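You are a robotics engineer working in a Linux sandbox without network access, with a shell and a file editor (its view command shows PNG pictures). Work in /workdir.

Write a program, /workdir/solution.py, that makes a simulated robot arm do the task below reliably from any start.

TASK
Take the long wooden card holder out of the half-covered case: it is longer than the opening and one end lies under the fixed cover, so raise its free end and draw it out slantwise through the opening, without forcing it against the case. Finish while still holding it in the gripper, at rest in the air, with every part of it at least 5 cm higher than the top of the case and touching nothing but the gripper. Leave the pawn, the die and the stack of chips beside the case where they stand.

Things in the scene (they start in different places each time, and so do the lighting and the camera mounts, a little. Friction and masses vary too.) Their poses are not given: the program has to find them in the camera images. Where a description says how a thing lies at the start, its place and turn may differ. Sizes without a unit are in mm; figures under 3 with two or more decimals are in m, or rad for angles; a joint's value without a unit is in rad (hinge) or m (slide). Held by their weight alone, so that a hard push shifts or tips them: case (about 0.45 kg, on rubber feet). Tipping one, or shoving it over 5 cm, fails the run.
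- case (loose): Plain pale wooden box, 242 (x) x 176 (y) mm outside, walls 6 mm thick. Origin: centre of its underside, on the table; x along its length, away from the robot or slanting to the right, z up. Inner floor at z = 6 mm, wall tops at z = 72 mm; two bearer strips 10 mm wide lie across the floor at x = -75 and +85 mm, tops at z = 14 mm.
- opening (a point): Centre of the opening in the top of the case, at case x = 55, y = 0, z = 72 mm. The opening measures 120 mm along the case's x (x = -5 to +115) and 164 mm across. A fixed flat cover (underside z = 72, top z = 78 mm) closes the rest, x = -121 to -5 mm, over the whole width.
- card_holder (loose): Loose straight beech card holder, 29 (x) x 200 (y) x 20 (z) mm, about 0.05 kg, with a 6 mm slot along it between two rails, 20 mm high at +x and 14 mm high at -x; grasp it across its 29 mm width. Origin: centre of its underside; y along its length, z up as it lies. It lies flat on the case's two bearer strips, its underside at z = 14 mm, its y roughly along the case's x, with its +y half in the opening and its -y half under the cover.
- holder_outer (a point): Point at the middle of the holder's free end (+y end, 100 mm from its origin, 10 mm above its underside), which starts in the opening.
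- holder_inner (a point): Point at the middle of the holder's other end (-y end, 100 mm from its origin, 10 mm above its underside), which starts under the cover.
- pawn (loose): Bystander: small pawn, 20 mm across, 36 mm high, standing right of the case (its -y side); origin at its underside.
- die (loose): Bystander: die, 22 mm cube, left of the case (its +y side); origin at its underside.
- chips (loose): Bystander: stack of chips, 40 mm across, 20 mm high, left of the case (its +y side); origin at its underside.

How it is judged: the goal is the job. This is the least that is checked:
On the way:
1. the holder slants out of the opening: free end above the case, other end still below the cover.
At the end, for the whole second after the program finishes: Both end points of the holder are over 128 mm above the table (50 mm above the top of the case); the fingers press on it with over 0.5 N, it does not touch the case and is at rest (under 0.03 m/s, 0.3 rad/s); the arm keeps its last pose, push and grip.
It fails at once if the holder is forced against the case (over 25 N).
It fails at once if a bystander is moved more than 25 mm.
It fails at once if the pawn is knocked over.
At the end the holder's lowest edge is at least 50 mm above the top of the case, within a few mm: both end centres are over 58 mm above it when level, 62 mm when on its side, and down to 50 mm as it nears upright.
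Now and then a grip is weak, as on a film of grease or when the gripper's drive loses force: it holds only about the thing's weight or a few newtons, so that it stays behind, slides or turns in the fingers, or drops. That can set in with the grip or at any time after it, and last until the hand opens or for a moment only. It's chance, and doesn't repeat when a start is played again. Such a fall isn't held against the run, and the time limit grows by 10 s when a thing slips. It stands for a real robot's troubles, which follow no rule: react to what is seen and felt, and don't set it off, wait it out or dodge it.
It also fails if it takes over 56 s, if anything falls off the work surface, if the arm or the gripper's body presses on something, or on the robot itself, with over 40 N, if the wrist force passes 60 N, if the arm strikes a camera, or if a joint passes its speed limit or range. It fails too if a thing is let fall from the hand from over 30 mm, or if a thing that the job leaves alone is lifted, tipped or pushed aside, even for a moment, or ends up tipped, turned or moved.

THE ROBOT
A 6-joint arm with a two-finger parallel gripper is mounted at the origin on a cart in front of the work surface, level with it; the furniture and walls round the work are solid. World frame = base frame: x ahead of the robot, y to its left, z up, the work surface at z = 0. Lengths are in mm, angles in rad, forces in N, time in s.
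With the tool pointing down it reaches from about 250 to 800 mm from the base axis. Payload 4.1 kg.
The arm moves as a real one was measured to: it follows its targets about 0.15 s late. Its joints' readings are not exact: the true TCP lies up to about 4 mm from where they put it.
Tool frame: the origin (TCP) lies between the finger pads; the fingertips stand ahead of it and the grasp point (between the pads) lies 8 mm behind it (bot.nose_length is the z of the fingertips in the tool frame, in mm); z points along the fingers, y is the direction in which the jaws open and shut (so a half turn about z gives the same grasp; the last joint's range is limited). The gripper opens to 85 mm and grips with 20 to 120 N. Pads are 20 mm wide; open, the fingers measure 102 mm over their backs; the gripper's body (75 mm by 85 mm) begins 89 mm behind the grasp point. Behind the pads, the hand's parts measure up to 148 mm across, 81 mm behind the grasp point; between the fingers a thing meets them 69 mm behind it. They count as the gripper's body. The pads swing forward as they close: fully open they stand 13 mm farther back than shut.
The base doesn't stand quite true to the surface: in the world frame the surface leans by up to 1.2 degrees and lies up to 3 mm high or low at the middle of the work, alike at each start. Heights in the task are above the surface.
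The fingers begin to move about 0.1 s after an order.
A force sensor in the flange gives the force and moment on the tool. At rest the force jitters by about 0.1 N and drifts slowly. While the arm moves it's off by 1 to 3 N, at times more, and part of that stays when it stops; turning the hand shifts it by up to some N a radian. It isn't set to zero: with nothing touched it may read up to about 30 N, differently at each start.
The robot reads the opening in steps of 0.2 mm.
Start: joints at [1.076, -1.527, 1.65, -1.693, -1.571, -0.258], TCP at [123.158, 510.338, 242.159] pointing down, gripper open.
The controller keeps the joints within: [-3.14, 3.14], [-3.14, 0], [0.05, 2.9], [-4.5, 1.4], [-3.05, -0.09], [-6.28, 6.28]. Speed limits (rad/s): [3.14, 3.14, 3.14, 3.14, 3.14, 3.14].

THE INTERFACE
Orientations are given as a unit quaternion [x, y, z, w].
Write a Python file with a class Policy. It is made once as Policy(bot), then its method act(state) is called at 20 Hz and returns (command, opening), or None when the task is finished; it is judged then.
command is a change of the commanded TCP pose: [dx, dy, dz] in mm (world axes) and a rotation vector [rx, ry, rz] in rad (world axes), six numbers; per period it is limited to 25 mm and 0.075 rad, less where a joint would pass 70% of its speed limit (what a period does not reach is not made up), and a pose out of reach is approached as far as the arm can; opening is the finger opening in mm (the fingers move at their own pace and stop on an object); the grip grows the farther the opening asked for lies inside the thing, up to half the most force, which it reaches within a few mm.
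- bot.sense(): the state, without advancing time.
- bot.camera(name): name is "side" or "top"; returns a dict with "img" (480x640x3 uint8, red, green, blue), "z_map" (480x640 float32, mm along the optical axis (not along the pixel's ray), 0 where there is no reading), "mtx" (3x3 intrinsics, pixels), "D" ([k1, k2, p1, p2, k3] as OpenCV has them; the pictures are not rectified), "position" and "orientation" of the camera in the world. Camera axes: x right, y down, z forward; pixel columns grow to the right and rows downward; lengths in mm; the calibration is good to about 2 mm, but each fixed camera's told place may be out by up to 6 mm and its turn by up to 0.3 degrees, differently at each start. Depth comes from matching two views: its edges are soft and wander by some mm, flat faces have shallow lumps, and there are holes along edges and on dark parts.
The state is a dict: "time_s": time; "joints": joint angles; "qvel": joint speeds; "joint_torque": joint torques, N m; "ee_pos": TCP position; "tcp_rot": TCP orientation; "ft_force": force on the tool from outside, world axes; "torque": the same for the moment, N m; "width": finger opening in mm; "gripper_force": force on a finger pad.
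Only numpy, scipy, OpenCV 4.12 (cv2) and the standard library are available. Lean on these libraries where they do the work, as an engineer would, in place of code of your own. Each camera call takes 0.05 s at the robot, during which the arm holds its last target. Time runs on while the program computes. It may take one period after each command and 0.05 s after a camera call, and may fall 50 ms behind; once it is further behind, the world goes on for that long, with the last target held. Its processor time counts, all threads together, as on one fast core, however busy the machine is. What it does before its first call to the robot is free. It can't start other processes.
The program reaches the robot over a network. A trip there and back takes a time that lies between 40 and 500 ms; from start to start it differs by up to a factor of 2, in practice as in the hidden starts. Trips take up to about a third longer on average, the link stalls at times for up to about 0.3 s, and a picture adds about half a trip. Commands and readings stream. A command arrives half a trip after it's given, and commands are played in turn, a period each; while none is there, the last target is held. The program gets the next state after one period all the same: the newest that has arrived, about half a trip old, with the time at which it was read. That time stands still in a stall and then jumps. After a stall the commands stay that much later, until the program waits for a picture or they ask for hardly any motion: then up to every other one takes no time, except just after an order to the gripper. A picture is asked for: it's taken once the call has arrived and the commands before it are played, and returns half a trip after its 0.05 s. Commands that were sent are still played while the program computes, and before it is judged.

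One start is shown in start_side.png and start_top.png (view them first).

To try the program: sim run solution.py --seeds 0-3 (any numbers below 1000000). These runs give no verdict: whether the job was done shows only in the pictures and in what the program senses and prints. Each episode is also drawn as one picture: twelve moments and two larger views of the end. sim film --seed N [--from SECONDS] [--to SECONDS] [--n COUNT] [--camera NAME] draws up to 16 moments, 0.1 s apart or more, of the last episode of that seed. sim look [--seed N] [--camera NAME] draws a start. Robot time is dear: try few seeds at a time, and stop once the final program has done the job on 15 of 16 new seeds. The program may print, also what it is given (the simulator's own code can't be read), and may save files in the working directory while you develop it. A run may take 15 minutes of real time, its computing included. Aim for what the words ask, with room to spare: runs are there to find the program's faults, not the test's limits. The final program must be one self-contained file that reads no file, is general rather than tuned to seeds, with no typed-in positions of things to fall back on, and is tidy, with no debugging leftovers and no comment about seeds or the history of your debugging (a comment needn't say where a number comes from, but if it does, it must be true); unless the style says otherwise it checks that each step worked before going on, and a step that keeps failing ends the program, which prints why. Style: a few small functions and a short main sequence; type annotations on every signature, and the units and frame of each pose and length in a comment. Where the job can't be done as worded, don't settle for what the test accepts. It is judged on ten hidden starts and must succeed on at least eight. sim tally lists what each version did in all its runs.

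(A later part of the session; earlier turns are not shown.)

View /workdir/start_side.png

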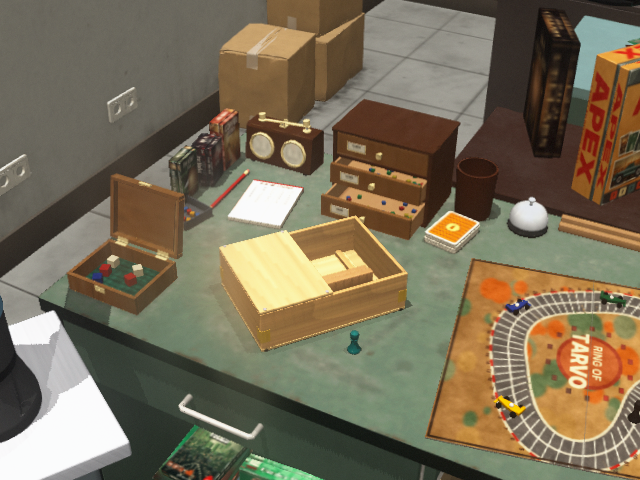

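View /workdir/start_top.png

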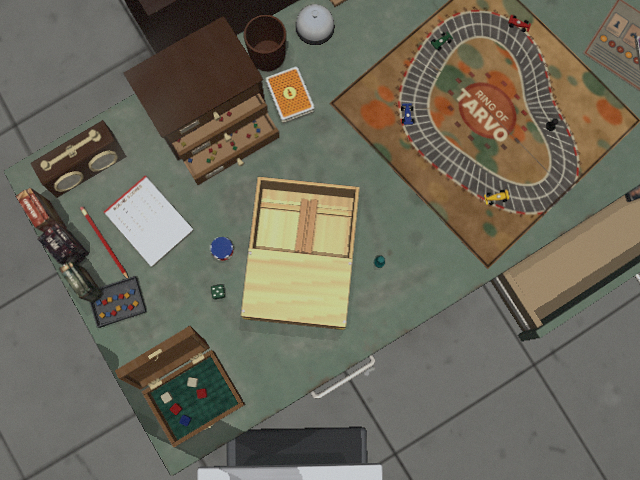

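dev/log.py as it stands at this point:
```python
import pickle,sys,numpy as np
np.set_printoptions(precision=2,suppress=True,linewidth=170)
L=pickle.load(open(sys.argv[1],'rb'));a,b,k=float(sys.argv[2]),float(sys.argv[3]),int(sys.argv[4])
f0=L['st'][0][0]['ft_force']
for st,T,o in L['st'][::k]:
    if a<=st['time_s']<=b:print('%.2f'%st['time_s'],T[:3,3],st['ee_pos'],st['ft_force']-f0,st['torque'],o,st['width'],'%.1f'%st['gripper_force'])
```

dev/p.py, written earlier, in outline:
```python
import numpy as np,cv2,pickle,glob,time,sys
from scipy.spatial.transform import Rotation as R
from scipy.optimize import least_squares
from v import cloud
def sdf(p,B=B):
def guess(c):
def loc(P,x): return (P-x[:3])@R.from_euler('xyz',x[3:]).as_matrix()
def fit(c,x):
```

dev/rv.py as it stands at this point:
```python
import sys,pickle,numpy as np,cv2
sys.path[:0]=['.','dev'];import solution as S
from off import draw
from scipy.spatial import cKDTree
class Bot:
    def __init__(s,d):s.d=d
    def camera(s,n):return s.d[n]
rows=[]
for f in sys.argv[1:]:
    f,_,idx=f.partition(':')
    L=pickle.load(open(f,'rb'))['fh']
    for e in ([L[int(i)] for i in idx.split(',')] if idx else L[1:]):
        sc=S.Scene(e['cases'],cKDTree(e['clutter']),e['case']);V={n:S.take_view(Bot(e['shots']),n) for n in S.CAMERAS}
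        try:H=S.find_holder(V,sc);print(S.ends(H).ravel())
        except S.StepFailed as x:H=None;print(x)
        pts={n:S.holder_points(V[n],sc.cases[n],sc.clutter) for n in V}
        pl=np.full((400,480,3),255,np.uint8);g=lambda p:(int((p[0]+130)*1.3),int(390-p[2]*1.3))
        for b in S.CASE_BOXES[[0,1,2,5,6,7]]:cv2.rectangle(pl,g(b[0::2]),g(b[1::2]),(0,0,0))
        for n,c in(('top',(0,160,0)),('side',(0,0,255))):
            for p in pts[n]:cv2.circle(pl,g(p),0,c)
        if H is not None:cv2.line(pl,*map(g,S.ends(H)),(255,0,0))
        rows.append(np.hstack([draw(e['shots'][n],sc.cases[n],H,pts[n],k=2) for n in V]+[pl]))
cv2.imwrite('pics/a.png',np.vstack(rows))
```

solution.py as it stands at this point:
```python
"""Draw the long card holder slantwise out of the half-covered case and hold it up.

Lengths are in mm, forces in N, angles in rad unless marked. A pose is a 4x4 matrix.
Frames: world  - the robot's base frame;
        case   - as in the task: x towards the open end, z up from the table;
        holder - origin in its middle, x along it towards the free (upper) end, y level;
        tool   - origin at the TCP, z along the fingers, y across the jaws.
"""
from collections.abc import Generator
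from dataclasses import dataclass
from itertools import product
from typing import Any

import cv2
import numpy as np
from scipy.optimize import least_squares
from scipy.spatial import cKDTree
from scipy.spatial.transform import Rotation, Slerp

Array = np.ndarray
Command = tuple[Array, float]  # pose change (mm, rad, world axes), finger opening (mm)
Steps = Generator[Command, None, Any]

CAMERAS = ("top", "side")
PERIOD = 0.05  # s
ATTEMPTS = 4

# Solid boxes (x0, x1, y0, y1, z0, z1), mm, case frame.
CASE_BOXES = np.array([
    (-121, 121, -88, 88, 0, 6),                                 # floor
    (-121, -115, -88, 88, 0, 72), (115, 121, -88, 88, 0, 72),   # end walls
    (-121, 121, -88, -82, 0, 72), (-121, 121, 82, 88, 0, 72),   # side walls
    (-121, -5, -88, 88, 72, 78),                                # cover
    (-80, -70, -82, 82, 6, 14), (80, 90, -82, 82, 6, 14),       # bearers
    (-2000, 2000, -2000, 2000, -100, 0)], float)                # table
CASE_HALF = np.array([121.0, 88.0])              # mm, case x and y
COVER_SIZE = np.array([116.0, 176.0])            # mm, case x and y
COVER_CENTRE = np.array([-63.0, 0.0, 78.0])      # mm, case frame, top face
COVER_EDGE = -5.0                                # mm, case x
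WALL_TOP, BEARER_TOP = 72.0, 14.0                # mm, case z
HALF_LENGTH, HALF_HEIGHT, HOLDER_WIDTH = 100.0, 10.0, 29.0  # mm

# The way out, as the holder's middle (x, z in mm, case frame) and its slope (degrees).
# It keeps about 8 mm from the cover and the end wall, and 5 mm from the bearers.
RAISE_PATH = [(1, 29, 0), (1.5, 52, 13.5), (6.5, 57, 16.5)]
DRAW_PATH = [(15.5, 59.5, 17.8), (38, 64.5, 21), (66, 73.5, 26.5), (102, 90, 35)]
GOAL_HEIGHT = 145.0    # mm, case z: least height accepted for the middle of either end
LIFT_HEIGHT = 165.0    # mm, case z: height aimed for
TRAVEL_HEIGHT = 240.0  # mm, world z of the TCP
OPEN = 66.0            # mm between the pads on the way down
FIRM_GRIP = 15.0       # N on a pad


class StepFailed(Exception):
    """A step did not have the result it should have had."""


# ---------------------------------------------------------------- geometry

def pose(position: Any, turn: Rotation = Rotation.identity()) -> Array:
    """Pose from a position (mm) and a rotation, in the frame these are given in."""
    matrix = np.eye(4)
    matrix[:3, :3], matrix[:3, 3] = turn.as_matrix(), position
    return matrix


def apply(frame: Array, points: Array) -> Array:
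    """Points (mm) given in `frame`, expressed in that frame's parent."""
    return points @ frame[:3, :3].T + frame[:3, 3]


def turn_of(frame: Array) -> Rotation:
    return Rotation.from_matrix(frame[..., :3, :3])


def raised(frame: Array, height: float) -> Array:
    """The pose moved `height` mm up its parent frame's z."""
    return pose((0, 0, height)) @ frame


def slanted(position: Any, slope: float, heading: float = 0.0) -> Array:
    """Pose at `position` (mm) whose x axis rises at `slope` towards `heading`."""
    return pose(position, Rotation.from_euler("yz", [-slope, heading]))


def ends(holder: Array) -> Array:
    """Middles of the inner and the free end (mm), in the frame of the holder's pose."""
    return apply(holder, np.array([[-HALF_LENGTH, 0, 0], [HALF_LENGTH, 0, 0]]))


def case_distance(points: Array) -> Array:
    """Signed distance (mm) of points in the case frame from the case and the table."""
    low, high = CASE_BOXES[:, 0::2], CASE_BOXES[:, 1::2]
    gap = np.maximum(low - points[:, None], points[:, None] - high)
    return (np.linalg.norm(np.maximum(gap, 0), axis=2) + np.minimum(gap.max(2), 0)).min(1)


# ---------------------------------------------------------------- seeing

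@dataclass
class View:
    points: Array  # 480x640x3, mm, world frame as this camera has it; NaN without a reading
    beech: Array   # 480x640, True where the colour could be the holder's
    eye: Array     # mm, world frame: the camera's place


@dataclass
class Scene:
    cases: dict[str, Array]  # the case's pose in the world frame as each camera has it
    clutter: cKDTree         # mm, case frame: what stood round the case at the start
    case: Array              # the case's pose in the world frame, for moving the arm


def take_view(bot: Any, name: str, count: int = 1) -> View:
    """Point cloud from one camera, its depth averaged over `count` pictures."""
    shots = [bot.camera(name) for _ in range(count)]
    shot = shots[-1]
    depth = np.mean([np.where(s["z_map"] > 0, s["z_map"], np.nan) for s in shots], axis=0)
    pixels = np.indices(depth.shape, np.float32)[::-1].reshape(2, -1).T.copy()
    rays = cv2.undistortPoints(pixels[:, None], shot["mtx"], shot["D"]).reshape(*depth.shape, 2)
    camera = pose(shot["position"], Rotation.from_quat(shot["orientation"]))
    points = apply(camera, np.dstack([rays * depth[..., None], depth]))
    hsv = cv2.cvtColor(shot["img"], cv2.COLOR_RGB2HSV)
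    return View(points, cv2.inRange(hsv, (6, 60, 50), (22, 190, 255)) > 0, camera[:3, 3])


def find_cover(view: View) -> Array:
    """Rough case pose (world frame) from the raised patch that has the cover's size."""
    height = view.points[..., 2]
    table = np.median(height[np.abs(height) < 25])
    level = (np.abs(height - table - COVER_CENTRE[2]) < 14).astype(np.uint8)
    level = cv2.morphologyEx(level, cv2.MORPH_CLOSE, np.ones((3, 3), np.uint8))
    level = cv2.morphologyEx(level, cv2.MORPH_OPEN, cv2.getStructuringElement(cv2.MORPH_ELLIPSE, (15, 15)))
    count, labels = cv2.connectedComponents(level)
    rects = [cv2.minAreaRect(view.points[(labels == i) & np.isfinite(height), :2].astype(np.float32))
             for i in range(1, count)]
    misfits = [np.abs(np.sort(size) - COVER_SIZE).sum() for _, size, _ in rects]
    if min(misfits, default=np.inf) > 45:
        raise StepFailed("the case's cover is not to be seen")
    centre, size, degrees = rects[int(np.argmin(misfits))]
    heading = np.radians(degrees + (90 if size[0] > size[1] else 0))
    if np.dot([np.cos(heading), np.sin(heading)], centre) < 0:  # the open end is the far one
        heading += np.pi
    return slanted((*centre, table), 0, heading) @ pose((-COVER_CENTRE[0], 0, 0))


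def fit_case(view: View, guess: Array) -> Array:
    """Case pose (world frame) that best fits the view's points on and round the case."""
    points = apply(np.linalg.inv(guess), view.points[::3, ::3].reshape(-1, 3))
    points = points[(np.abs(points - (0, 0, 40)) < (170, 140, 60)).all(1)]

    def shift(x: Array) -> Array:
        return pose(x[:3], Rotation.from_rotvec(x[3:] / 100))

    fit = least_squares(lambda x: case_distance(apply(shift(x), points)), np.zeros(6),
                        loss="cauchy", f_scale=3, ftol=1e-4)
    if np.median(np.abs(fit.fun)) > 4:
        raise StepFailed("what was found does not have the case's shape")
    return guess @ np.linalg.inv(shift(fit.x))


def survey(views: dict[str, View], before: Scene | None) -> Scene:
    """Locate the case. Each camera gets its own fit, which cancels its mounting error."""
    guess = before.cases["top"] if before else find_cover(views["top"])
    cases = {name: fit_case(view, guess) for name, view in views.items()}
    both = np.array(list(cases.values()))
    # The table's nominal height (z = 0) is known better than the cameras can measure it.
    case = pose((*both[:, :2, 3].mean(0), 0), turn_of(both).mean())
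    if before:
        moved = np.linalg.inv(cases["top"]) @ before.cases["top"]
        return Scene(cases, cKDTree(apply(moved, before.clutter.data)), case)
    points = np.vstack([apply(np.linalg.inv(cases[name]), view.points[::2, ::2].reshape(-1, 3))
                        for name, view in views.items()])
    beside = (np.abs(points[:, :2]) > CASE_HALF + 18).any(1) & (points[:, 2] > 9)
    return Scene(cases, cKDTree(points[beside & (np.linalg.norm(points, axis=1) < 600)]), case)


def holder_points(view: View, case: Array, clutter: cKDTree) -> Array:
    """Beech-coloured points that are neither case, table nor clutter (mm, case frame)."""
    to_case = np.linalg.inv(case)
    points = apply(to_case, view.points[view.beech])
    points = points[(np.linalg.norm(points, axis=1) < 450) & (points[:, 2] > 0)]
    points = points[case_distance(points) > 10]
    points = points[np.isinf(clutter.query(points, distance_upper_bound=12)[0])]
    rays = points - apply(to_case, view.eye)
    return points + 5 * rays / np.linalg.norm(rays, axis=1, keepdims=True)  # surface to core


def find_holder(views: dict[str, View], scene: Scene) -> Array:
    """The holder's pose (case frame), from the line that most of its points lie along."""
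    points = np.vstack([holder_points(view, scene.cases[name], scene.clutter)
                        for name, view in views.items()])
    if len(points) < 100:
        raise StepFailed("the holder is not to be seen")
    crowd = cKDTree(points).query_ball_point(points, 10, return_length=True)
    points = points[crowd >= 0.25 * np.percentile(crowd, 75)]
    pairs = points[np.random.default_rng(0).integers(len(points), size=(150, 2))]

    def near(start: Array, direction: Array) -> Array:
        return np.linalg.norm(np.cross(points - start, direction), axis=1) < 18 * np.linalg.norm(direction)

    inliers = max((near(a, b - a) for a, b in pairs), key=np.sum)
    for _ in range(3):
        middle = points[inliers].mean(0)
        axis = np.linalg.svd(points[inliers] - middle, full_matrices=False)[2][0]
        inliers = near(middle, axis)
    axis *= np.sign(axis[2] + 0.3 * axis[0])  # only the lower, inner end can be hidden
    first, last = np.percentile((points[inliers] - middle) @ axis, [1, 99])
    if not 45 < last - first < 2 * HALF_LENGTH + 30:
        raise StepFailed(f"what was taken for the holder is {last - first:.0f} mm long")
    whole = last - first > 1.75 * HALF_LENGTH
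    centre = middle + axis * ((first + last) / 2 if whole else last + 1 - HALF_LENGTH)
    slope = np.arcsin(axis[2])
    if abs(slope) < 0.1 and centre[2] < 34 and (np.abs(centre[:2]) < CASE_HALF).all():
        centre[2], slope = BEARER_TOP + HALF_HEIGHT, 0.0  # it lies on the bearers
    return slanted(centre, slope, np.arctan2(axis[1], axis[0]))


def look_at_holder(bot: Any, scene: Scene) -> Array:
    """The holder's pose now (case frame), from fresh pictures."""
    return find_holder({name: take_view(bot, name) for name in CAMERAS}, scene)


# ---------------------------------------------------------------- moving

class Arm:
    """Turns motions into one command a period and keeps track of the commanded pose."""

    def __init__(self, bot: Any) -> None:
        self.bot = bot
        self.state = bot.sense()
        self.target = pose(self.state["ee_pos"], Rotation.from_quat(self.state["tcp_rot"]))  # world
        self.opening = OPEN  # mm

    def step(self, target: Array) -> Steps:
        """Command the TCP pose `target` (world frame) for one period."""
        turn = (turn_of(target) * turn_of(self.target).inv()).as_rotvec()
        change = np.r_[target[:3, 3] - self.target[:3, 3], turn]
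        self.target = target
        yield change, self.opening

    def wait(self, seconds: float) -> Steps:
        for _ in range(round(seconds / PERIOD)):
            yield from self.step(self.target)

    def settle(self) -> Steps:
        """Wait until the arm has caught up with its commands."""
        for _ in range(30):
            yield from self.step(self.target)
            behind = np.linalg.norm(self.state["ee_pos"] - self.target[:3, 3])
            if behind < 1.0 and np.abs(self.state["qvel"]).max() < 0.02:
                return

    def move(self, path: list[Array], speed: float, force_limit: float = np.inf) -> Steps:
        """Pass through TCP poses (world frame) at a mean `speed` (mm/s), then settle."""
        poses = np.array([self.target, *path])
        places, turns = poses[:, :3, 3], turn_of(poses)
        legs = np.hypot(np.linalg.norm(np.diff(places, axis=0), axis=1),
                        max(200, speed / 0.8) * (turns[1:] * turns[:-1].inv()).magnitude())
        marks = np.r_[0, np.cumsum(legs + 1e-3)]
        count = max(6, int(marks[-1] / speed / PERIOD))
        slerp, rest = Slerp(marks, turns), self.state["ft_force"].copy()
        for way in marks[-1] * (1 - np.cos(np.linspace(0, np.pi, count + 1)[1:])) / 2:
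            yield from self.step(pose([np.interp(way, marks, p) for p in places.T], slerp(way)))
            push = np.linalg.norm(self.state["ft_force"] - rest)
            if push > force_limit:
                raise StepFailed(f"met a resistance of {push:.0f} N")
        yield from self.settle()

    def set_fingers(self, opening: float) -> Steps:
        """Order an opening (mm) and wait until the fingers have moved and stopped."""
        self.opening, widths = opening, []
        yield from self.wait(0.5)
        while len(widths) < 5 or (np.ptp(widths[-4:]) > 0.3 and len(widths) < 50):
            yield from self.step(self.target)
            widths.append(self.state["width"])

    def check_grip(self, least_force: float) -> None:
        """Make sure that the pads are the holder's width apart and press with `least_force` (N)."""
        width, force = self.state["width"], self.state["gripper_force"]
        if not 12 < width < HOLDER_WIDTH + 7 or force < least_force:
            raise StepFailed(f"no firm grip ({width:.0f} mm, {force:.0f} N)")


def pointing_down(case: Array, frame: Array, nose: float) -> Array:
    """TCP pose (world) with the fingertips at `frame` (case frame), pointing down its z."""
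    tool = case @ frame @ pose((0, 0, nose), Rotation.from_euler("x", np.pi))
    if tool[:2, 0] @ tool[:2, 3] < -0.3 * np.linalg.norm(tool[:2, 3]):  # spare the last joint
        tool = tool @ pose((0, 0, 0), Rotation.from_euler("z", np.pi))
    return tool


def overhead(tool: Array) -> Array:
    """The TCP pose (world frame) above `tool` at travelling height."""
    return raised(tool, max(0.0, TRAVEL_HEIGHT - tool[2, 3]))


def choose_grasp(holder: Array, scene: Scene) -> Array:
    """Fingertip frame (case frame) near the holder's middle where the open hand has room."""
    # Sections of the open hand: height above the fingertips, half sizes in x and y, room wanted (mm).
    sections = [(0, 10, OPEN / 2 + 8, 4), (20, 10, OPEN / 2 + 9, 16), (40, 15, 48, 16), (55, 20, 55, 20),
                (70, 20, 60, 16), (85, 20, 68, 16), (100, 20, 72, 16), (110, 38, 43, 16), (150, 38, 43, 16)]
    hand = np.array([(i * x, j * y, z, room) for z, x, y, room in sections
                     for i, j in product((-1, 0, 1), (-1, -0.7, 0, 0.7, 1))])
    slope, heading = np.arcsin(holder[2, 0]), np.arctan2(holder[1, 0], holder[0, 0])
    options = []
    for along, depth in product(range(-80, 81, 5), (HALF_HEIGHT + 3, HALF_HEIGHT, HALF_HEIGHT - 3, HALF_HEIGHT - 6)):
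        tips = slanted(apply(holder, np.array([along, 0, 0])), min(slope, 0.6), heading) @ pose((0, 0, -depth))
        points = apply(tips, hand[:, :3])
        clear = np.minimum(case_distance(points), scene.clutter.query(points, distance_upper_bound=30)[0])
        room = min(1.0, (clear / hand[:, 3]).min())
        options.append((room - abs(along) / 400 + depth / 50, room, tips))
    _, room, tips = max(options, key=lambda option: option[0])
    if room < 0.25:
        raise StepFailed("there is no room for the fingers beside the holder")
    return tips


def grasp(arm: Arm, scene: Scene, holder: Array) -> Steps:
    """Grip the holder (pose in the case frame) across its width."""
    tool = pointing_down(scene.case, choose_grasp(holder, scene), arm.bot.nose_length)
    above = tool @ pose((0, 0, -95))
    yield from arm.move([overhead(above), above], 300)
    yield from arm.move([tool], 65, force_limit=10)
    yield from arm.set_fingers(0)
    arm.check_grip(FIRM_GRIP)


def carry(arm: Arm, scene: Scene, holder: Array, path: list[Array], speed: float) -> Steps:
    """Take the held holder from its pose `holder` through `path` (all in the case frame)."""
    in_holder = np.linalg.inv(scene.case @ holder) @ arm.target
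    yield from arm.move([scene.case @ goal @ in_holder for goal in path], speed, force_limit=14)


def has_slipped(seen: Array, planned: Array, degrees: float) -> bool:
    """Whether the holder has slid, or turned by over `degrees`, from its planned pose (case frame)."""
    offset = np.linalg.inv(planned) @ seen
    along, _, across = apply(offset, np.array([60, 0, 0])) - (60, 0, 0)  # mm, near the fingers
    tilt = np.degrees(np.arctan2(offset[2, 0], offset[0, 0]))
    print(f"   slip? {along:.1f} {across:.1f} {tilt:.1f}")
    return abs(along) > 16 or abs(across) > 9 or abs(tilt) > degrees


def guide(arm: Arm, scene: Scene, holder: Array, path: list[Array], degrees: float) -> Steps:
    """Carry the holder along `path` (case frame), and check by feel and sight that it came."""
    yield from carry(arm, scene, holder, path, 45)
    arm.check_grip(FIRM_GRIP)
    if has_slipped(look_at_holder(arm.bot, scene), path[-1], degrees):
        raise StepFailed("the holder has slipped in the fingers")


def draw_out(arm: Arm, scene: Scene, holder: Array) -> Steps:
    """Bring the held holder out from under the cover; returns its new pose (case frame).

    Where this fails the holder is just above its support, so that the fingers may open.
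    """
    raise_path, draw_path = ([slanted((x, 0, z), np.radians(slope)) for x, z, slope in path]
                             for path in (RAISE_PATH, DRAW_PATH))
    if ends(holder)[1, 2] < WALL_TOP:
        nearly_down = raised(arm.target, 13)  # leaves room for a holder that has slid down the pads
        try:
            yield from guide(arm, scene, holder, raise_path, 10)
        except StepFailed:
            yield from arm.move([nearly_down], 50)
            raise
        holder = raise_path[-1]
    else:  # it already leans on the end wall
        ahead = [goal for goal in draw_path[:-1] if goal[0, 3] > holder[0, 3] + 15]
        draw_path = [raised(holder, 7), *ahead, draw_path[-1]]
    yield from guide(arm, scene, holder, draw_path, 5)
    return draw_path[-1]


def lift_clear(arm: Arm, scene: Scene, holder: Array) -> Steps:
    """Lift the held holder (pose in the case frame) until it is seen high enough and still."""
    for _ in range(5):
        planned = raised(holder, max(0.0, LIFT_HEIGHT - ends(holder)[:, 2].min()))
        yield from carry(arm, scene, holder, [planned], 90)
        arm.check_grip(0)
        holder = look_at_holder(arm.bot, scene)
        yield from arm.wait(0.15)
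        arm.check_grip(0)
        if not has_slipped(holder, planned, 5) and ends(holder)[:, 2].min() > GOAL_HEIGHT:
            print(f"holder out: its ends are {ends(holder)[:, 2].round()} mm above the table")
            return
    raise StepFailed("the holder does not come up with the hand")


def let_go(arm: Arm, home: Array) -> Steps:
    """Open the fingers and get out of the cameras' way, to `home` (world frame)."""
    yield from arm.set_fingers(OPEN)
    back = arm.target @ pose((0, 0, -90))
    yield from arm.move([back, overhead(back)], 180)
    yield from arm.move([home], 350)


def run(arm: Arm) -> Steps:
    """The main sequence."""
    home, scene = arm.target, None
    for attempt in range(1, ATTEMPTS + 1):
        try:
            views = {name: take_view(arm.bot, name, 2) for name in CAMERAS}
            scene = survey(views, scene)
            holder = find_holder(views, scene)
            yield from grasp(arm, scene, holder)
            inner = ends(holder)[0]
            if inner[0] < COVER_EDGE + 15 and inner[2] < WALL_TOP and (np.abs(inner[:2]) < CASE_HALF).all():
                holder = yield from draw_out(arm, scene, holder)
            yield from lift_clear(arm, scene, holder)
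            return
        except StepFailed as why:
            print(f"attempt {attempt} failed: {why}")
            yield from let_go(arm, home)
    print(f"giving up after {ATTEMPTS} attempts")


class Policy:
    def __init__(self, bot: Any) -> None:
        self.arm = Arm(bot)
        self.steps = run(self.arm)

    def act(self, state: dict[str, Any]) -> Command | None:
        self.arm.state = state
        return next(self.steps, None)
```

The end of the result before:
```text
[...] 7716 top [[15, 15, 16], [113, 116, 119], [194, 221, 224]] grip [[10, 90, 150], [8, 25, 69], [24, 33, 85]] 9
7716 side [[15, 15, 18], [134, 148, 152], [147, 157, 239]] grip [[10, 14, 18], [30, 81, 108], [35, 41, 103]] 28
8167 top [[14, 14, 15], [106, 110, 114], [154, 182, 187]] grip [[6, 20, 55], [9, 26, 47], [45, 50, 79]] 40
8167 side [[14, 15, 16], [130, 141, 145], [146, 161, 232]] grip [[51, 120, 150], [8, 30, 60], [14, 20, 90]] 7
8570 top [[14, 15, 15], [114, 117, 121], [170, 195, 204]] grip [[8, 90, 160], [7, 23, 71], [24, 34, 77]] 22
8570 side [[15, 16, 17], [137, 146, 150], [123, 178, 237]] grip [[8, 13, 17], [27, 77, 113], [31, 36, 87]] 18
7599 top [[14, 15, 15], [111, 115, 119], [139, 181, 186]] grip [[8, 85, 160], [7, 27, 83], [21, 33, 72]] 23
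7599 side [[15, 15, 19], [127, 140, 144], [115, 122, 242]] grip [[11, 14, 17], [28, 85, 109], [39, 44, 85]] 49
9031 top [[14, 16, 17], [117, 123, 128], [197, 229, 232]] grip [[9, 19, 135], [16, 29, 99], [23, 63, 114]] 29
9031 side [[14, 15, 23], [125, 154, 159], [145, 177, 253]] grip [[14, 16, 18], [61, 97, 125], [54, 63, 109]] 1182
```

```bash
cd /workdir; python3 - <<'E'
s=open('solution.py').read()
def rep(a,b):
    global s
    assert a in s,a
    s=s.replace(a,b)
rep("""    hsv = cv2.cvtColor(shot["img"], cv2.COLOR_RGB2HSV)
    return View(points, cv2.inRange(hsv, (6, 60, 50), (22, 190, 255)) > 0, camera[:3, 3])
""","""    beech = cv2.inRange(cv2.cvtColor(shot["img"], cv2.COLOR_RGB2HSV), (7, 80, 65), (23, 195, 255)) > 0
    smeared = np.hypot(*np.gradient(depth)) > SMEAR  # mm a pixel: between an edge and what is behind it
    return View(points, beech & ~smeared, camera[:3, 3])
""")
rep("ATTEMPTS = 4\n","ATTEMPTS = 4\nSMEAR = 8\n")
rep('''def find_holder(views: dict[str, View], scene: Scene) -> Array:
    """The holder's pose (case frame), from the line that most of its points lie along."""
''','''def find_holder(views: dict[str, View], scene: Scene, tool: Array) -> Array:
    """The holder's pose (case frame), from the line that most of its points lie along.

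    `tool` is the TCP's pose (world frame); points on the hand behind the pads are left out.
    """
''')
rep("""    if len(points) < 100:
""","""    in_tool = apply(np.linalg.inv(tool) @ scene.case, points)
    points = points[(in_tool[:, 2] > -35) | (np.abs(in_tool[:, :2]) > (50, 90)).any(1)]
    if len(points) < 100:
""")
rep("""def look_at_holder(bot: Any, scene: Scene) -> Array:
    \"\"\"The holder's pose now (case frame), from fresh pictures.\"\"\"
    return find_holder({name: take_view(bot, name) for name in CAMERAS}, scene)


""","")
rep("def carry(",'''def look_at_holder(arm: Arm, scene: Scene) -> Array:
    """The holder's pose now (case frame), from fresh pictures."""
    return find_holder({name: take_view(arm.bot, name) for name in CAMERAS}, scene, arm.target)


def carry(''')
s=s.replace("look_at_holder(arm.bot,","look_at_holder(arm,").replace("find_holder(views, scene)","find_holder(views, scene, arm.target)")
open('solution.py','w').write(s)
E
sed -i "s/S.find_holder(V,sc)/S.find_holder(V,sc,e['tcp'])/" dev/rv.py
cat > dev/ev.py <<'E'
import sys,pickle,glob,numpy as np,cv2
sys.path[:0]=['.','dev'];import solution as S
from scipy.spatial import cKDTree
np.set_printoptions(precision=1,suppress=True,linewidth=170)
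class Bot:
    def __init__(s,d):s.d=d
    def camera(s,n):return s.d[n]
D=[pickle.load(open(f,'rb'))['fh'] for f in sorted(glob.glob('data/r*'))]
for sm in map(float,sys.argv[1:]):
  S.SMEAR=sm;print('smear',sm);E=[[],[],[],[]]
  for L in D:
    P=S.slanted((6.5,0,57),np.radians(16.5));G=np.linalg.inv(np.linalg.inv(L[1]['case'])@L[1]['tcp'])@P
    for i,e in enumerate(L[:4]):
        sc=S.Scene(e['cases'],cKDTree(e['clutter']),e['case']);V={n:S.take_view(Bot(e['shots']),n) for n in S.CAMERAS}
        H=S.find_holder(V,sc,e['tcp']);pl=np.linalg.inv(e['case'])@e['tcp']@G if i else e['H']
        o=np.linalg.inv(pl)@H;E[i].append(np.r_[S.apply(o,np.array([60,0,0]))-(60,0,0),np.degrees(np.arctan2(o[2,0],o[0,0])),np.degrees(o[1,0])])
  for x in E:x=np.array(x);print(x.mean(0),x.std(0),abs(x).max(0))
E
python3 dev/ev.py 1000 9 6 4.5
```

```text
smear 1000.0
[ 0.2  0.   0.   0.  -0.3] [1.4 0.5 0.  0.  0.6] [3.2 0.9 0.  0.  1.7]
[ 2.3 -0.1 -2.4 -3.1  3.6] [2.7 4.  0.9 2.1 2.7] [6.8 6.8 4.1 6.6 8.8]
[ 1.2  2.  -3.3 -0.7  1.8] [2.8 3.2 1.2 0.8 2. ] [4.8 6.5 5.6 2.3 5.6]
[ 3.9  1.4 -3.  -1.3  1.8] [2.8 3.3 1.6 0.9 2.2] [8.5 6.  5.9 2.1 5.1]
smear 9.0
[-0.1 -0.   0.   0.  -0.7] [1.2 0.5 0.  0.  0.7] [3.2 0.8 0.  0.  2. ]
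[ 1.7 -0.7 -1.8 -2.9  3.6] [2.8 4.1 1.  1.9 2.5] [5.8 7.7 3.9 6.  8.4]
[ 1.7  1.5 -2.8 -0.6  2. ] [3.  3.2 1.1 0.8 2. ] [5.2 6.2 4.8 2.5 5.9]
[ 4.3  1.  -2.4 -1.2  2. ] [2.9 3.2 1.6 0.9 2.2] [9.  5.5 5.6 2.5 5.3]
smear 6.0
[-0.7 -0.3  0.   0.  -1.1] [1.4 0.6 0.  0.  0.8] [4.3 1.3 0.  0.  2.3]
[ 0.8 -1.5 -1.1 -2.8  3.6] [2.9 4.1 1.1 2.  2.5] [5.  8.3 3.4 6.3 8.8]
[ 3.   1.2 -2.5 -0.8  2.3] [3.2 3.2 1.1 0.9 2. ] [7.4 5.6 4.4 2.8 6.3]
[ 4.6  0.8 -2.3 -1.3  2.2] [2.8 3.3 1.6 1.  2.2] [9.1 5.6 5.5 2.6 5.7]
smear 4.5
[-1.4 -0.5  0.   0.  -1.4] [1.5 0.7 0.  0.  0.8] [5.1 1.7 0.  0.  3.2]
[ 0.3 -1.9 -0.9 -2.9  3.7] [2.8 4.1 1.1 1.8 2.7] [5.1 8.8 3.  6.  9.3]
[ 3.2  1.2 -2.5 -0.9  2.6] [3.1 3.2 1.1 1.1 2.1] [7.6 5.3 4.3 3.2 6.5]
[ 4.7  0.9 -2.3 -1.4  2.4] [2.7 3.3 1.7 1.1 2.3] [9.2 5.7 5.6 2.8 6. ]
```

```bash
cd /workdir; python3 - <<'E'
s=open('solution.py').read()
def rep(a,b):
    global s
    assert a in s,a
    s=s.replace(a,b)
rep("""    smeared = np.hypot(*np.gradient(depth)) > SMEAR  # mm a pixel: between an edge and what is behind it
    return View(points, beech & ~smeared, camera[:3, 3])
""","""    return View(points, beech, camera[:3, 3])
""")
rep("ATTEMPTS = 4\nSMEAR = 8\n","ATTEMPTS = 3\n")
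rep("last + 1 - HALF_LENGTH","last + 3 - HALF_LENGTH")
i=s.index("    def check_grip");j=s.index("def pointing_down")
s=s[:i]+'''    def is_holding(self) -> bool:
        """Whether the fingers were told to shut and something keeps them apart."""
        return self.opening == 0 and self.state["width"] > 5

    def check_grip(self) -> None:
        """Make sure that the pads press firmly on the holder's whole width, or its height."""
        width, force = self.state["width"], self.state["gripper_force"]
        if not 13 < width < HOLDER_WIDTH + 7 or force < FIRM_GRIP:
            raise StepFailed(f"no firm grip ({width:.0f} mm, {force:.0f} N)")


'''+s[j:]
s=s.replace("check_grip(FIRM_GRIP)","check_grip()")
rep("raised(arm.target, 13)","raised(arm.target, 20)")
rep("raise_path, 10)","raise_path, 12)")
rep("""            yield from arm.move([nearly_down], 50)
""","""            if arm.is_holding():
                yield from arm.move([nearly_down], 50)
""")
rep("""        arm.check_grip(0)
        holder = look_at_holder(arm, scene)
        yield from arm.wait(0.15)
        arm.check_grip(0)
""","""        if arm.is_holding():
            holder = look_at_holder(arm, scene)
            yield from arm.wait(0.2)
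        if not arm.is_holding():
            raise StepFailed("the holder has dropped")
""")
rep("""    yield from arm.move([back, overhead(back)], 180)
    yield from arm.move([home], 350)
""","""    yield from arm.move([back, overhead(back), home], 300)
""")
rep("""            yield from let_go(arm, home)
""","""            if arm.is_holding() and arm.target[2, 3] > GOAL_HEIGHT:
                print("stopping here: the holder would fall if the fingers opened")
                return
            yield from let_go(arm, home)
""")
open('solution.py','w').write(s)
E
cat > dev/fault.py <<'E'

def meddle(s,st,r):
    d=s.__dict__;o=s.arm.opening
    if 't0' not in d and o==0 and s.arm.target[2,3]>ZT: s.t0=st['time_s'];print('FAULT at',s.t0)
    if 't0' in d and o>0: s.over=1
    if 't0' in d and 'over' not in d and st['time_s']-s.t0<DUR:
        return r[0],OP
    return r
Policy.meddle=meddle
_act=Policy.act
def act(s,st):
    d=s.__dict__
    if GREASE and 't0' in d and 'over' not in d:
        st=dict(st);st['true_f']=st['gripper_force'];st['gripper_force']=60.
    return _act(s,st)
Policy.act=act
E
mk(){ (cat solution.py dev/hook.py dev/fault.py; echo "ZT,DUR,OP,GREASE=$2") > dev/$1.py; }
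mk f1 "45,.6,40,0"; mk f2 "85,.6,40,0"; mk f3 "215,.6,45,0"; mk f4 "30,99,28.8,1"
sim run dev/f1.py --seeds 8; sim run dev/f2.py --seeds 10;sim run dev/f3.py --seeds 11;sim run dev/f4.py --seeds 12
```

```text
seed 8: ran (34.0 s, 0.83 s of it while the program computed)
  peaks (forces smoothed over 0.04 s; joint_speed as a share of its limit): {'wrist_N': 8.76, 'joint_speed': 0.27}
  printed:
    t=0.0 holder [-96.6  -9.2  24.  103.4  -6.4  24. ] casez 0.0 w 85.4 f 0.0
    FAULT at 9.0917
    attempt 1 failed: no firm grip (0 mm, 0 N)
    t=15.6 holder [-98.8  -3.1  24.  101.1  -8.4  24. ] casez 0.0 w 65.9 f 0.0
    t=25.8 holder [-88.3  -5.2  30.7 105.1  -8.4  81.6] casez 0.0 w 25.3 f 57.6
       slip? 1.5 -3.2 -1.8
    t=29.4 holder [ 21.6   0.   24.4 183.8  -8.2 141.2] casez 0.0 w 25.3 f 57.6
       slip? -3.6 -5.5 0.8
    t=31.8 holder [ 21.6  -6.2 162.1 186.8  -7.  274.8] casez 0.0 w 25.3 f 57.6
       slip? -0.4 -5.2 -0.7
    holder out: its ends are [162. 275.] mm above the table
    /workdir/data/r1799219719450316173.pkl
seed 8 drawn, picture: /workdir/pics/film_18_8.png
1 run
seed 10: ran (34.48 s, 1.47 s of it while the program computed)
  peaks (forces smoothed over 0.04 s; joint_speed as a share of its limit): {'wrist_N': 9.49, 'joint_speed': 0.28}
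  printed:
    t=0.0 holder [-95.7 -16.7  24.  103.8  -2.2  24. ] casez 0.0 w 85.4 f 0.0
    t=10.6 holder [-91.1  -8.4  35.6 102.6   5.   83.3] casez 0.0 w 24.8 f 60.0
       slip? -0.2 -0.2 -2.7
    FAULT at 12.2917
    attempt 1 failed: no firm grip (0 mm, 0 N)
    t=19.5 holder [-49.    4.8  15.5 136.6  10.8  89.8] casez 0.0 w 65.9 f 0.0
    t=29.9 holder [ 20.6   1.1  30.1 183.1   6.  146.5] casez 0.0 w 24.8 f 60.4
       slip? -1.1 -0.7 0.6
    t=32.2 holder [ 21.3  -2.  166.4 185.6   6.8 280.1] casez 0.0 w 24.8 f 60.4
       slip? 1.6 -0.4 -0.3
    holder out: its ends are [166. 280.] mm above the table
    /workdir/data/r1799219768172928723.pkl
seed 10 drawn, picture: /workdir/pics/film_19_10.png
1 run
seed 11: ran (44.67 s, 1.44 s of it while the program computed)
  peaks (forces smoothed over 0.04 s; joint_speed as a share of its limit): {'wrist_N': 8.92, 'joint_speed': 0.31}
  printed:
    t=0.0 holder [-106.6   10.9   24.    93.2    3.3   24. ] casez 0.0 w 85.4 f 0.0
    attempt 1 failed: no firm grip (0 mm, 0 N)
    t=16.3 holder [-97.9  -5.1  24.  101.7   8.2  24. ] casez 0.0 w 65.9 f 0.0
    t=27.1 holder [-88.4 -11.9  27.7 103.7  -1.2  82.7] casez 0.0 w 25.0 f 59.0
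       slip? 0.5 -2.6 -0.5
    t=30.8 holder [ 20.2  -2.8  30.5 184.3  -0.9 144.8] casez 0.0 w 25.0 f 59.1
       slip? -1.2 -2.2 -0.2
    FAULT at 32.4583
    t=33.3 holder [-60.4  53.9  24.  103.9 -60.2  24. ] casez 0.0 w 45.0 f 0.0
    attempt 2 failed: the holder has dropped
    t=39.6 holder [-60.9  56.4  24.  101.8 -59.9  24. ] casez 0.0 w 65.9 f 0.0
    attempt 3 failed: there is no room for the fingers beside the holder
    giving up after 3 attempts
    /workdir/data/r1799219839480924046.pkl
seed 11 drawn, picture: /workdir/pics/film_20_11.png
1 run
seed 12: ran (31.47 s, 0.82 s of it while the program computed)
  peaks (forces smoothed over 0.04 s; joint_speed as a share of its limit): {'wrist_N': 8.6, 'joint_speed': 0.27}
  printed:
    t=0.0 holder [-105.7   11.    24.    93.3   -8.5   24. ] casez 0.0 w 85.4 f 0.0
    attempt 1 failed: no firm grip (29 mm, 1 N)
    t=12.8 holder [-100.5   15.9   24.    98.    -8.4   24. ] casez 0.0 w 65.9 f 0.0
    FAULT at 21.3333
    t=23.0 holder [-85.9 -12.3  38.8 110.1   4.3  75.1] casez 0.0 w 28.8 f 60.0
       slip? 4.8 -7.9 -6.0
    t=26.6 holder [ 36.8  -1.3  23.6 192.5   5.7 148.9] casez 0.0 w 28.8 f 60.0
       slip? 8.0 -6.3 3.8
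    t=29.1 holder [ 30.    3.  154.3 186.9   3.3 278.4] casez 0.0 w 28.8 f 60.0
       slip? 1.7 -5.1 3.3
    holder out: its ends are [154. 278.] mm above the table
    /workdir/data/r1799219888891893871.pkl
seed 12 drawn, picture: /workdir/pics/film_21_12.png
1 run
```

```bash
cd /workdir; python3 dev/log.py data/r1799219839480924046.pkl 7 11 3;  python3 dev/log.py data/r1799219888891893871.pkl 21 30 10; python3 dev/rv.py data/r1799219839480924046.pkl:1,-1 data/r1799219768172928723.pkl:2 data/r1799219888891893871.pkl:-2; sim film --seed 11 --from 32.3 --to 33.8 --n 16 --camera side
```

View /workdir/pics/a.png

```text
7.10 [549.37 -56.64  35.14] [549.51 -56.4   70.76] [-2.43  4.08  1.  ] [0.   0.01 0.03] 66.0 65.92 0.0
7.24 [549.35 -56.7   26.52] [549.47 -56.5   56.62] [-1.03  5.    0.45] [-0.01  0.01  0.04] 66.0 65.92 0.0
7.40 [549.35 -56.73  22.41] [549.4  -56.6   42.67] [-2.06  5.02 -0.14] [-0.    0.01  0.04] 66.0 65.92 0.0
7.53 [549.35 -56.73  22.13] [549.35 -56.65  33.58] [-1.93  4.58 -0.21] [-0.    0.02  0.03] 66.0 65.92 0.0
7.70 [549.35 -56.73  22.13] [549.3  -56.71  25.12] [-1.76  4.76  0.82] [0.   0.01 0.05] 66.0 65.92 0.0
7.85 [549.35 -56.73  22.13] [549.29 -56.72  22.56] [-1.35  4.51  0.13] [0.   0.01 0.04] 0 65.92 0.0
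8.00 [549.35 -56.73  22.13] [549.34 -56.74  22.18] [-1.7   4.48  0.68] [0.01 0.   0.05] 0 65.92 0.0
8.15 [549.35 -56.73  22.13] [549.35 -56.74  22.13] [-1.54  4.31  0.43] [0.01 0.01 0.03] 0 65.92 0.0
8.29 [549.35 -56.73  22.13] [549.35 -56.74  22.13] [-1.5   4.65  0.25] [0.01 0.01 0.03] 0 47.52000000000001 0.0
8.46 [549.35 -56.73  22.13] [549.84 -56.85  22.67] [-1.62  4.64  6.87] [0.16 0.05 0.01] 0 24.800000000000004 60.2
8.61 [549.37 -56.84  22.19] [549.84 -56.84  22.69] [-0.85  6.67  5.69] [ 0.34 -0.13  0.12] 0 24.800000000000004 58.9
8.74 [549.68 -58.43  23.06] [549.44 -56.77  22.27] [-1.82  4.68  0.45] [-0.02 -0.04  0.04] 0 28.64 4.9
8.86 [550.34 -61.83  24.93] [549.37 -56.73  22.15] [-1.84  4.42  0.4 ] [ 0.03 -0.03  0.04] 0 28.960000000000004 1.2
9.05 [551.13 -65.94  27.91] [549.44 -57.42  22.48] [-2.13  4.74  0.36] [0.04 0.01 0.03] 0 28.960000000000004 1.6
9.20 [551.11 -65.87  33.07] [549.91 -59.7   23.74] [-1.34  4.14  0.51] [0.05 0.01 0.04] 0 28.960000000000004 1.6
9.32 [551.08 -65.79  38.94] [550.54 -62.87  25.52] [-1.6   5.61 -0.02] [ 0.02 -0.    0.04] 0 28.800000000000004 1.6
9.49 [551.06 -65.71  45.14] [551.08 -65.58  29.59] [-1.2   4.99 -1.21] [0.02 0.01 0.04] 0 28.800000000000004 1.6
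9.65 [551.03 -65.62  51.28] [551.11 -65.87  35.18] [-1.07  4.84 -0.64] [0.05 0.09 0.04] 0 24.16 0.0
9.78 [551.   -65.55  56.95] [551.11 -65.79  40.46] [-2.49  4.47 -0.59] [0.08 0.14 0.05] 0 11.840000000000002 0.9
9.95 [551.41 -65.9   61.72] [551.09 -65.7   47.32] [-3.19  4.82  0.2 ] [0.16 0.17 0.04] 0 0.0 0.0
10.08 [552.93 -67.36  65.17] [551.06 -65.62  52.63] [-1.52  5.59 -0.17] [0.21 0.22 0.03] 0 0.0 0.0
10.26 [553.89 -68.27  67.34] [551.12 -65.61  58.89] [-1.97  5.79 -0.78] [0.26 0.29 0.05] 0 0.0 0.0
10.40 [554.21 -68.58  68.08] [552.1  -66.53  62.89] [-2.59  5.44 -1.08] [0.28 0.31 0.04] 0 0.0 0.0
10.50 [554.21 -68.58  68.08] [552.95 -67.33  65.06] [-2.16  5.95 -1.43] [0.29 0.32 0.05] 0 0.0 0.0
10.70 [554.21 -68.58  68.08] [553.97 -68.33  67.53] [-2.87  5.59 -0.98] [0.31 0.35 0.03] 0 0.0 0.0
10.85 [554.21 -68.58  68.08] [554.18 -68.54  68.  ] [-2.91  5.28 -1.37] [0.31 0.35 0.04] 66.0 0.0 0.0
11.00 [554.21 -68.58  68.08] [554.2  -68.58  68.06] [-2.77  5.4  -1.09] [0.33 0.35 0.04] 66.0 0.0 0.0
21.23 [594.93 -33.73  26.99] [593.08 -34.96  23.43] [0.39 2.39 0.23] [-0.37  0.17  0.01] 0 28.960000000000004 1.4
21.73 [594.78 -33.61  46.84] [594.97 -33.68  31.99] [ 0.33  1.55 -1.22] [-0.39  0.18 -0.01] 0 28.800000000000004 60.0
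22.24 [596.31 -33.59  63.53] [594.73 -33.6   52.44] [ 0.94  2.81 -0.54] [-0.41  0.45 -0.05] 0 28.800000000000004 60.0
22.73 [599.08 -33.61  68.07] [597.65 -33.6   65.69] [ 0.4   1.88 -1.34] [-0.39  0.62 -0.09] 0 28.800000000000004 60.0
23.88 [601.27 -33.63  68.95] [599.04 -33.6   68.01] [ 0.34  2.32 -0.88] [-0.39  0.66 -0.09] 0 28.800000000000004 60.0
24.36 [617.91 -33.82  75.08] [604.28 -33.66  70.12] [ 0.92  2.35 -0.12] [-0.39  0.78 -0.1 ] 0 28.800000000000004 60.0
24.86 [643.8  -34.11  86.19] [624.49 -33.9   77.29] [-0.13  3.52 -0.51] [-0.38  0.77 -0.13] 0 28.800000000000004 60.0
25.38 [668.05 -34.37 100.56] [651.62 -34.19  90.01] [ 1.62  2.48 -1.17] [-0.4   0.9  -0.16] 0 28.800000000000004 60.0
25.88 [684.28 -34.54 111.71] [673.33 -34.42 104.08] [ 0.46  2.17 -1.04] [-0.39  1.06 -0.21] 0 28.800000000000004 60.0
26.38 [688.68 -34.58 114.74] [686.52 -34.55 113.17] [ 0.27  2.62 -1.14] [-0.36  1.14 -0.22] 0 28.800000000000004 60.0
27.48 [688.62 -34.55 128.23] [688.61 -34.57 114.74] [ 0.74  2.71 -1.23] [-0.38  1.18 -0.22] 0 28.800000000000004 60.0
27.95 [688.37 -34.37 191.62] [688.58 -34.52 142.61] [ 0.11  1.81 -1.09] [-0.39  1.19 -0.23] 0 28.800000000000004 60.0
28.48 [688.16 -34.23 243.63] [688.43 -34.36 212.98] [ 0.94  2.49 -0.91] [-0.38  1.17 -0.26] 0 28.800000000000004 60.0
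28.93 [688.14 -34.23 247.09] [688.18 -34.23 245.96] [ 1.12  2.24 -1.05] [-0.38  1.15 -0.24] 0 28.800000000000004 60.0
[-98.7  -1.2  24.  101.2   6.9  24. ]
[-59.7  57.1  24.  102.2 -60.5  24. ]
[-48.3   5.6  15.5 137.   10.   90.7]
[ 36.8  -1.3  23.6 192.5   5.7 148.9]
picture: /workdir/pics/part_0_11.png
```

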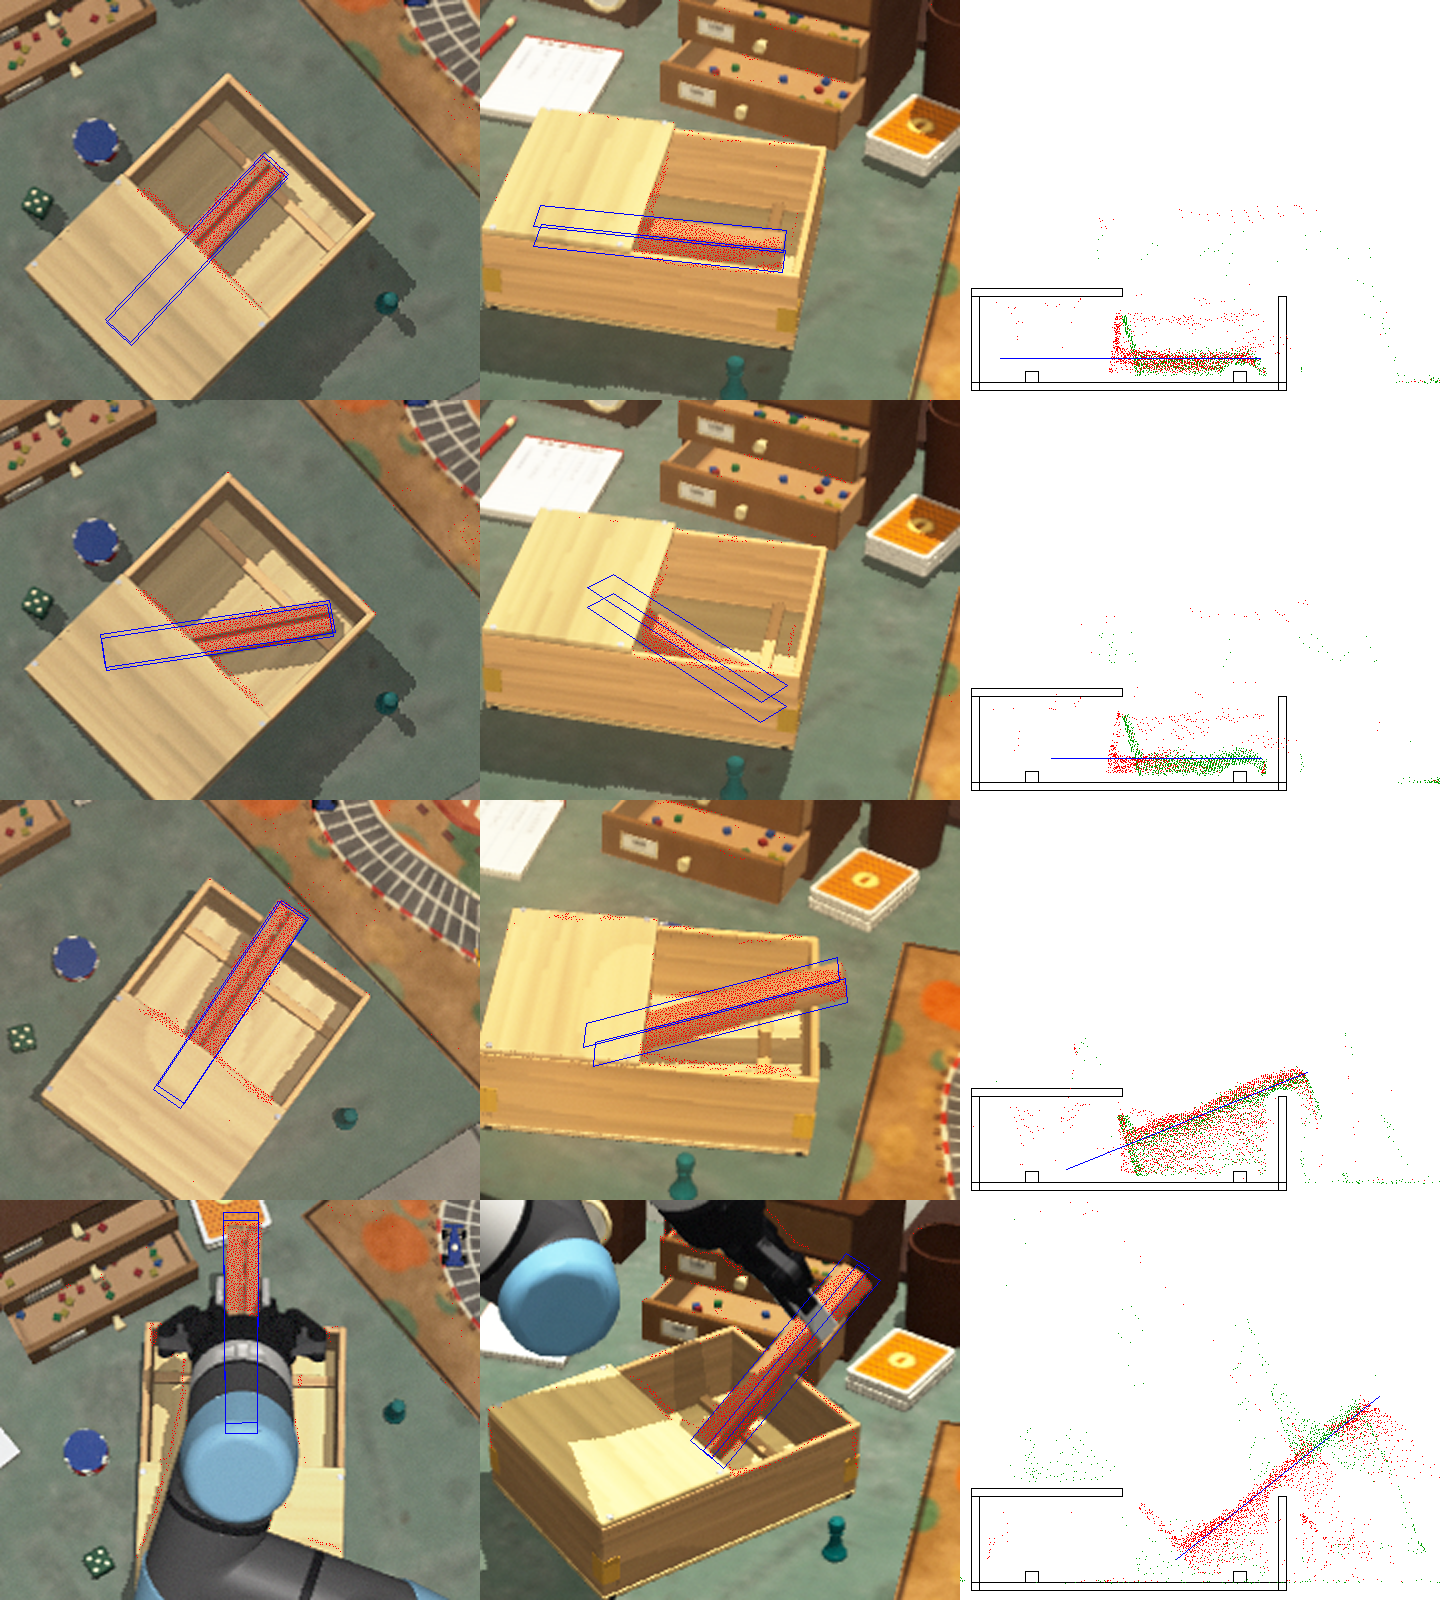

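```bash
cd /workdir; (cat solution.py; cat <<'E'

import pickle
def run(arm):
    T=pose((430,-60,130),Rotation.from_euler('z',np.radians(60))*Rotation.from_euler('x',np.pi))
    yield from arm.move([overhead(T),T],300);out=[]
    for w in(85,58,44):
        yield from arm.set_fingers(w);out.append((arm.bot.camera('side'),T,w))
    pickle.dump(out,open('/workdir/data/hand.pkl','wb'))
E
) > dev/hand.py; sim run dev/hand.py --seeds 4 | head -3; python3 - <<'E'
import sys,pickle,numpy as np,cv2
sys.path[:0]=['.','dev'];import solution as S
from p import proj
o=[]
for c,T,w in pickle.load(open('data/hand.pkl','rb')):
    d,y=np.mgrid[150:-10:-1/3,-90:90:1/3]
    u=proj(c,S.apply(T,np.stack([0*y,y,11-d],-1).reshape(-1,3))).reshape(*y.shape,2).astype(np.float32)
    im=cv2.remap((255*(c['img'][...,::-1]/255)**.6).astype(np.uint8),u,None,cv2.INTER_CUBIC)
    for k in range(-80,81,20):cv2.line(im,((k+90)*3,0),((k+90)*3,480),(0,255,255));cv2.putText(im,str(k),((k+90)*3,12),0,.4,(0,0,255))
    for k in range(0,141,20):cv2.line(im,(0,(150-k)*3),(540,(150-k)*3),(0,255,255));cv2.putText(im,str(k),(0,(150-k)*3),0,.4,(0,0,255))
    o.append(im)
cv2.imwrite('pics/a.png',np.hstack(o))
L=pickle.load(open('data/r1799219888891893871.pkl','rb'))
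print([(round(s['time_s'],1),s['width'],round(s.get('true_f',s['gripper_force']),1)) for s,_,_ in L['st'][::5] if s['time_s']>20 or 7<s['time_s']<10])
E
```

View /workdir/pics/a.png

```text
seed 4: ran (7.5 s)
  peaks (forces smoothed over 0.04 s; joint_speed as a share of its limit): {'wrist_N': 3.19, 'joint_speed': 0.43}
seed 4 drawn, picture: /workdir/pics/film_22_4.png
[(7.0, 65.92, 0.0), (7.3, 60.00000000000001, 0.0), (7.6, 24.960000000000004, 59.7), (7.8, 28.48, 7.9), (8.1, 28.960000000000004, 1.3), (8.3, 37.28, 0.0), (8.6, 65.92, 0.0), (8.8, 65.92, 0.0), (9.1, 65.92, 0.0), (9.3, 65.92, 0.0), (9.6, 65.92, 0.0), (9.8, 65.92, 0.0), (20.2, 47.52000000000001, 0.0), (20.5, 24.800000000000004, 60.3), (20.7, 28.960000000000004, 1.3), (21.0, 28.960000000000004, 1.2), (21.2, 28.960000000000004, 1.4), (21.5, 28.960000000000004, 1.4), (21.7, 28.800000000000004, 2.2), (22.0, 28.800000000000004, 2.2), (22.2, 28.800000000000004, 2.2), (22.5, 28.800000000000004, 2.2), (22.7, 28.800000000000004, 2.2), (23.0, 28.800000000000004, 2.2), (23.9, 28.800000000000004, 2.2), (24.1, 28.800000000000004, 2.2), (24.4, 28.800000000000004, 2.2), (24.6, 28.800000000000004, 2.2), (24.9, 28.800000000000004, 2.2), (25.1, 28.800000000000004, 2.2), (25.4, 28.800000000000004, 2.2), (25.6, 28.800000000000004, 2.2), (25.9, 28.800000000000004, 2.2), (26.1, 28.800000000000004, 2.2), (26.4, 28.800000000000004, 2.2), (26.6, 28.800000000000004, 2.2), (27.5, 28.800000000000004, 2.2), (27.7, 28.800000000000004, 2.2), (27.9, 28.800000000000004, 2.2), (28.2, 28.800000000000004, 2.2), (28.5, 28.800000000000004, 2.2), (28.7, 28.800000000000004, 2.2), (28.9, 28.800000000000004, 2.2), (30.0, 28.800000000000004, 2.2)]
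```

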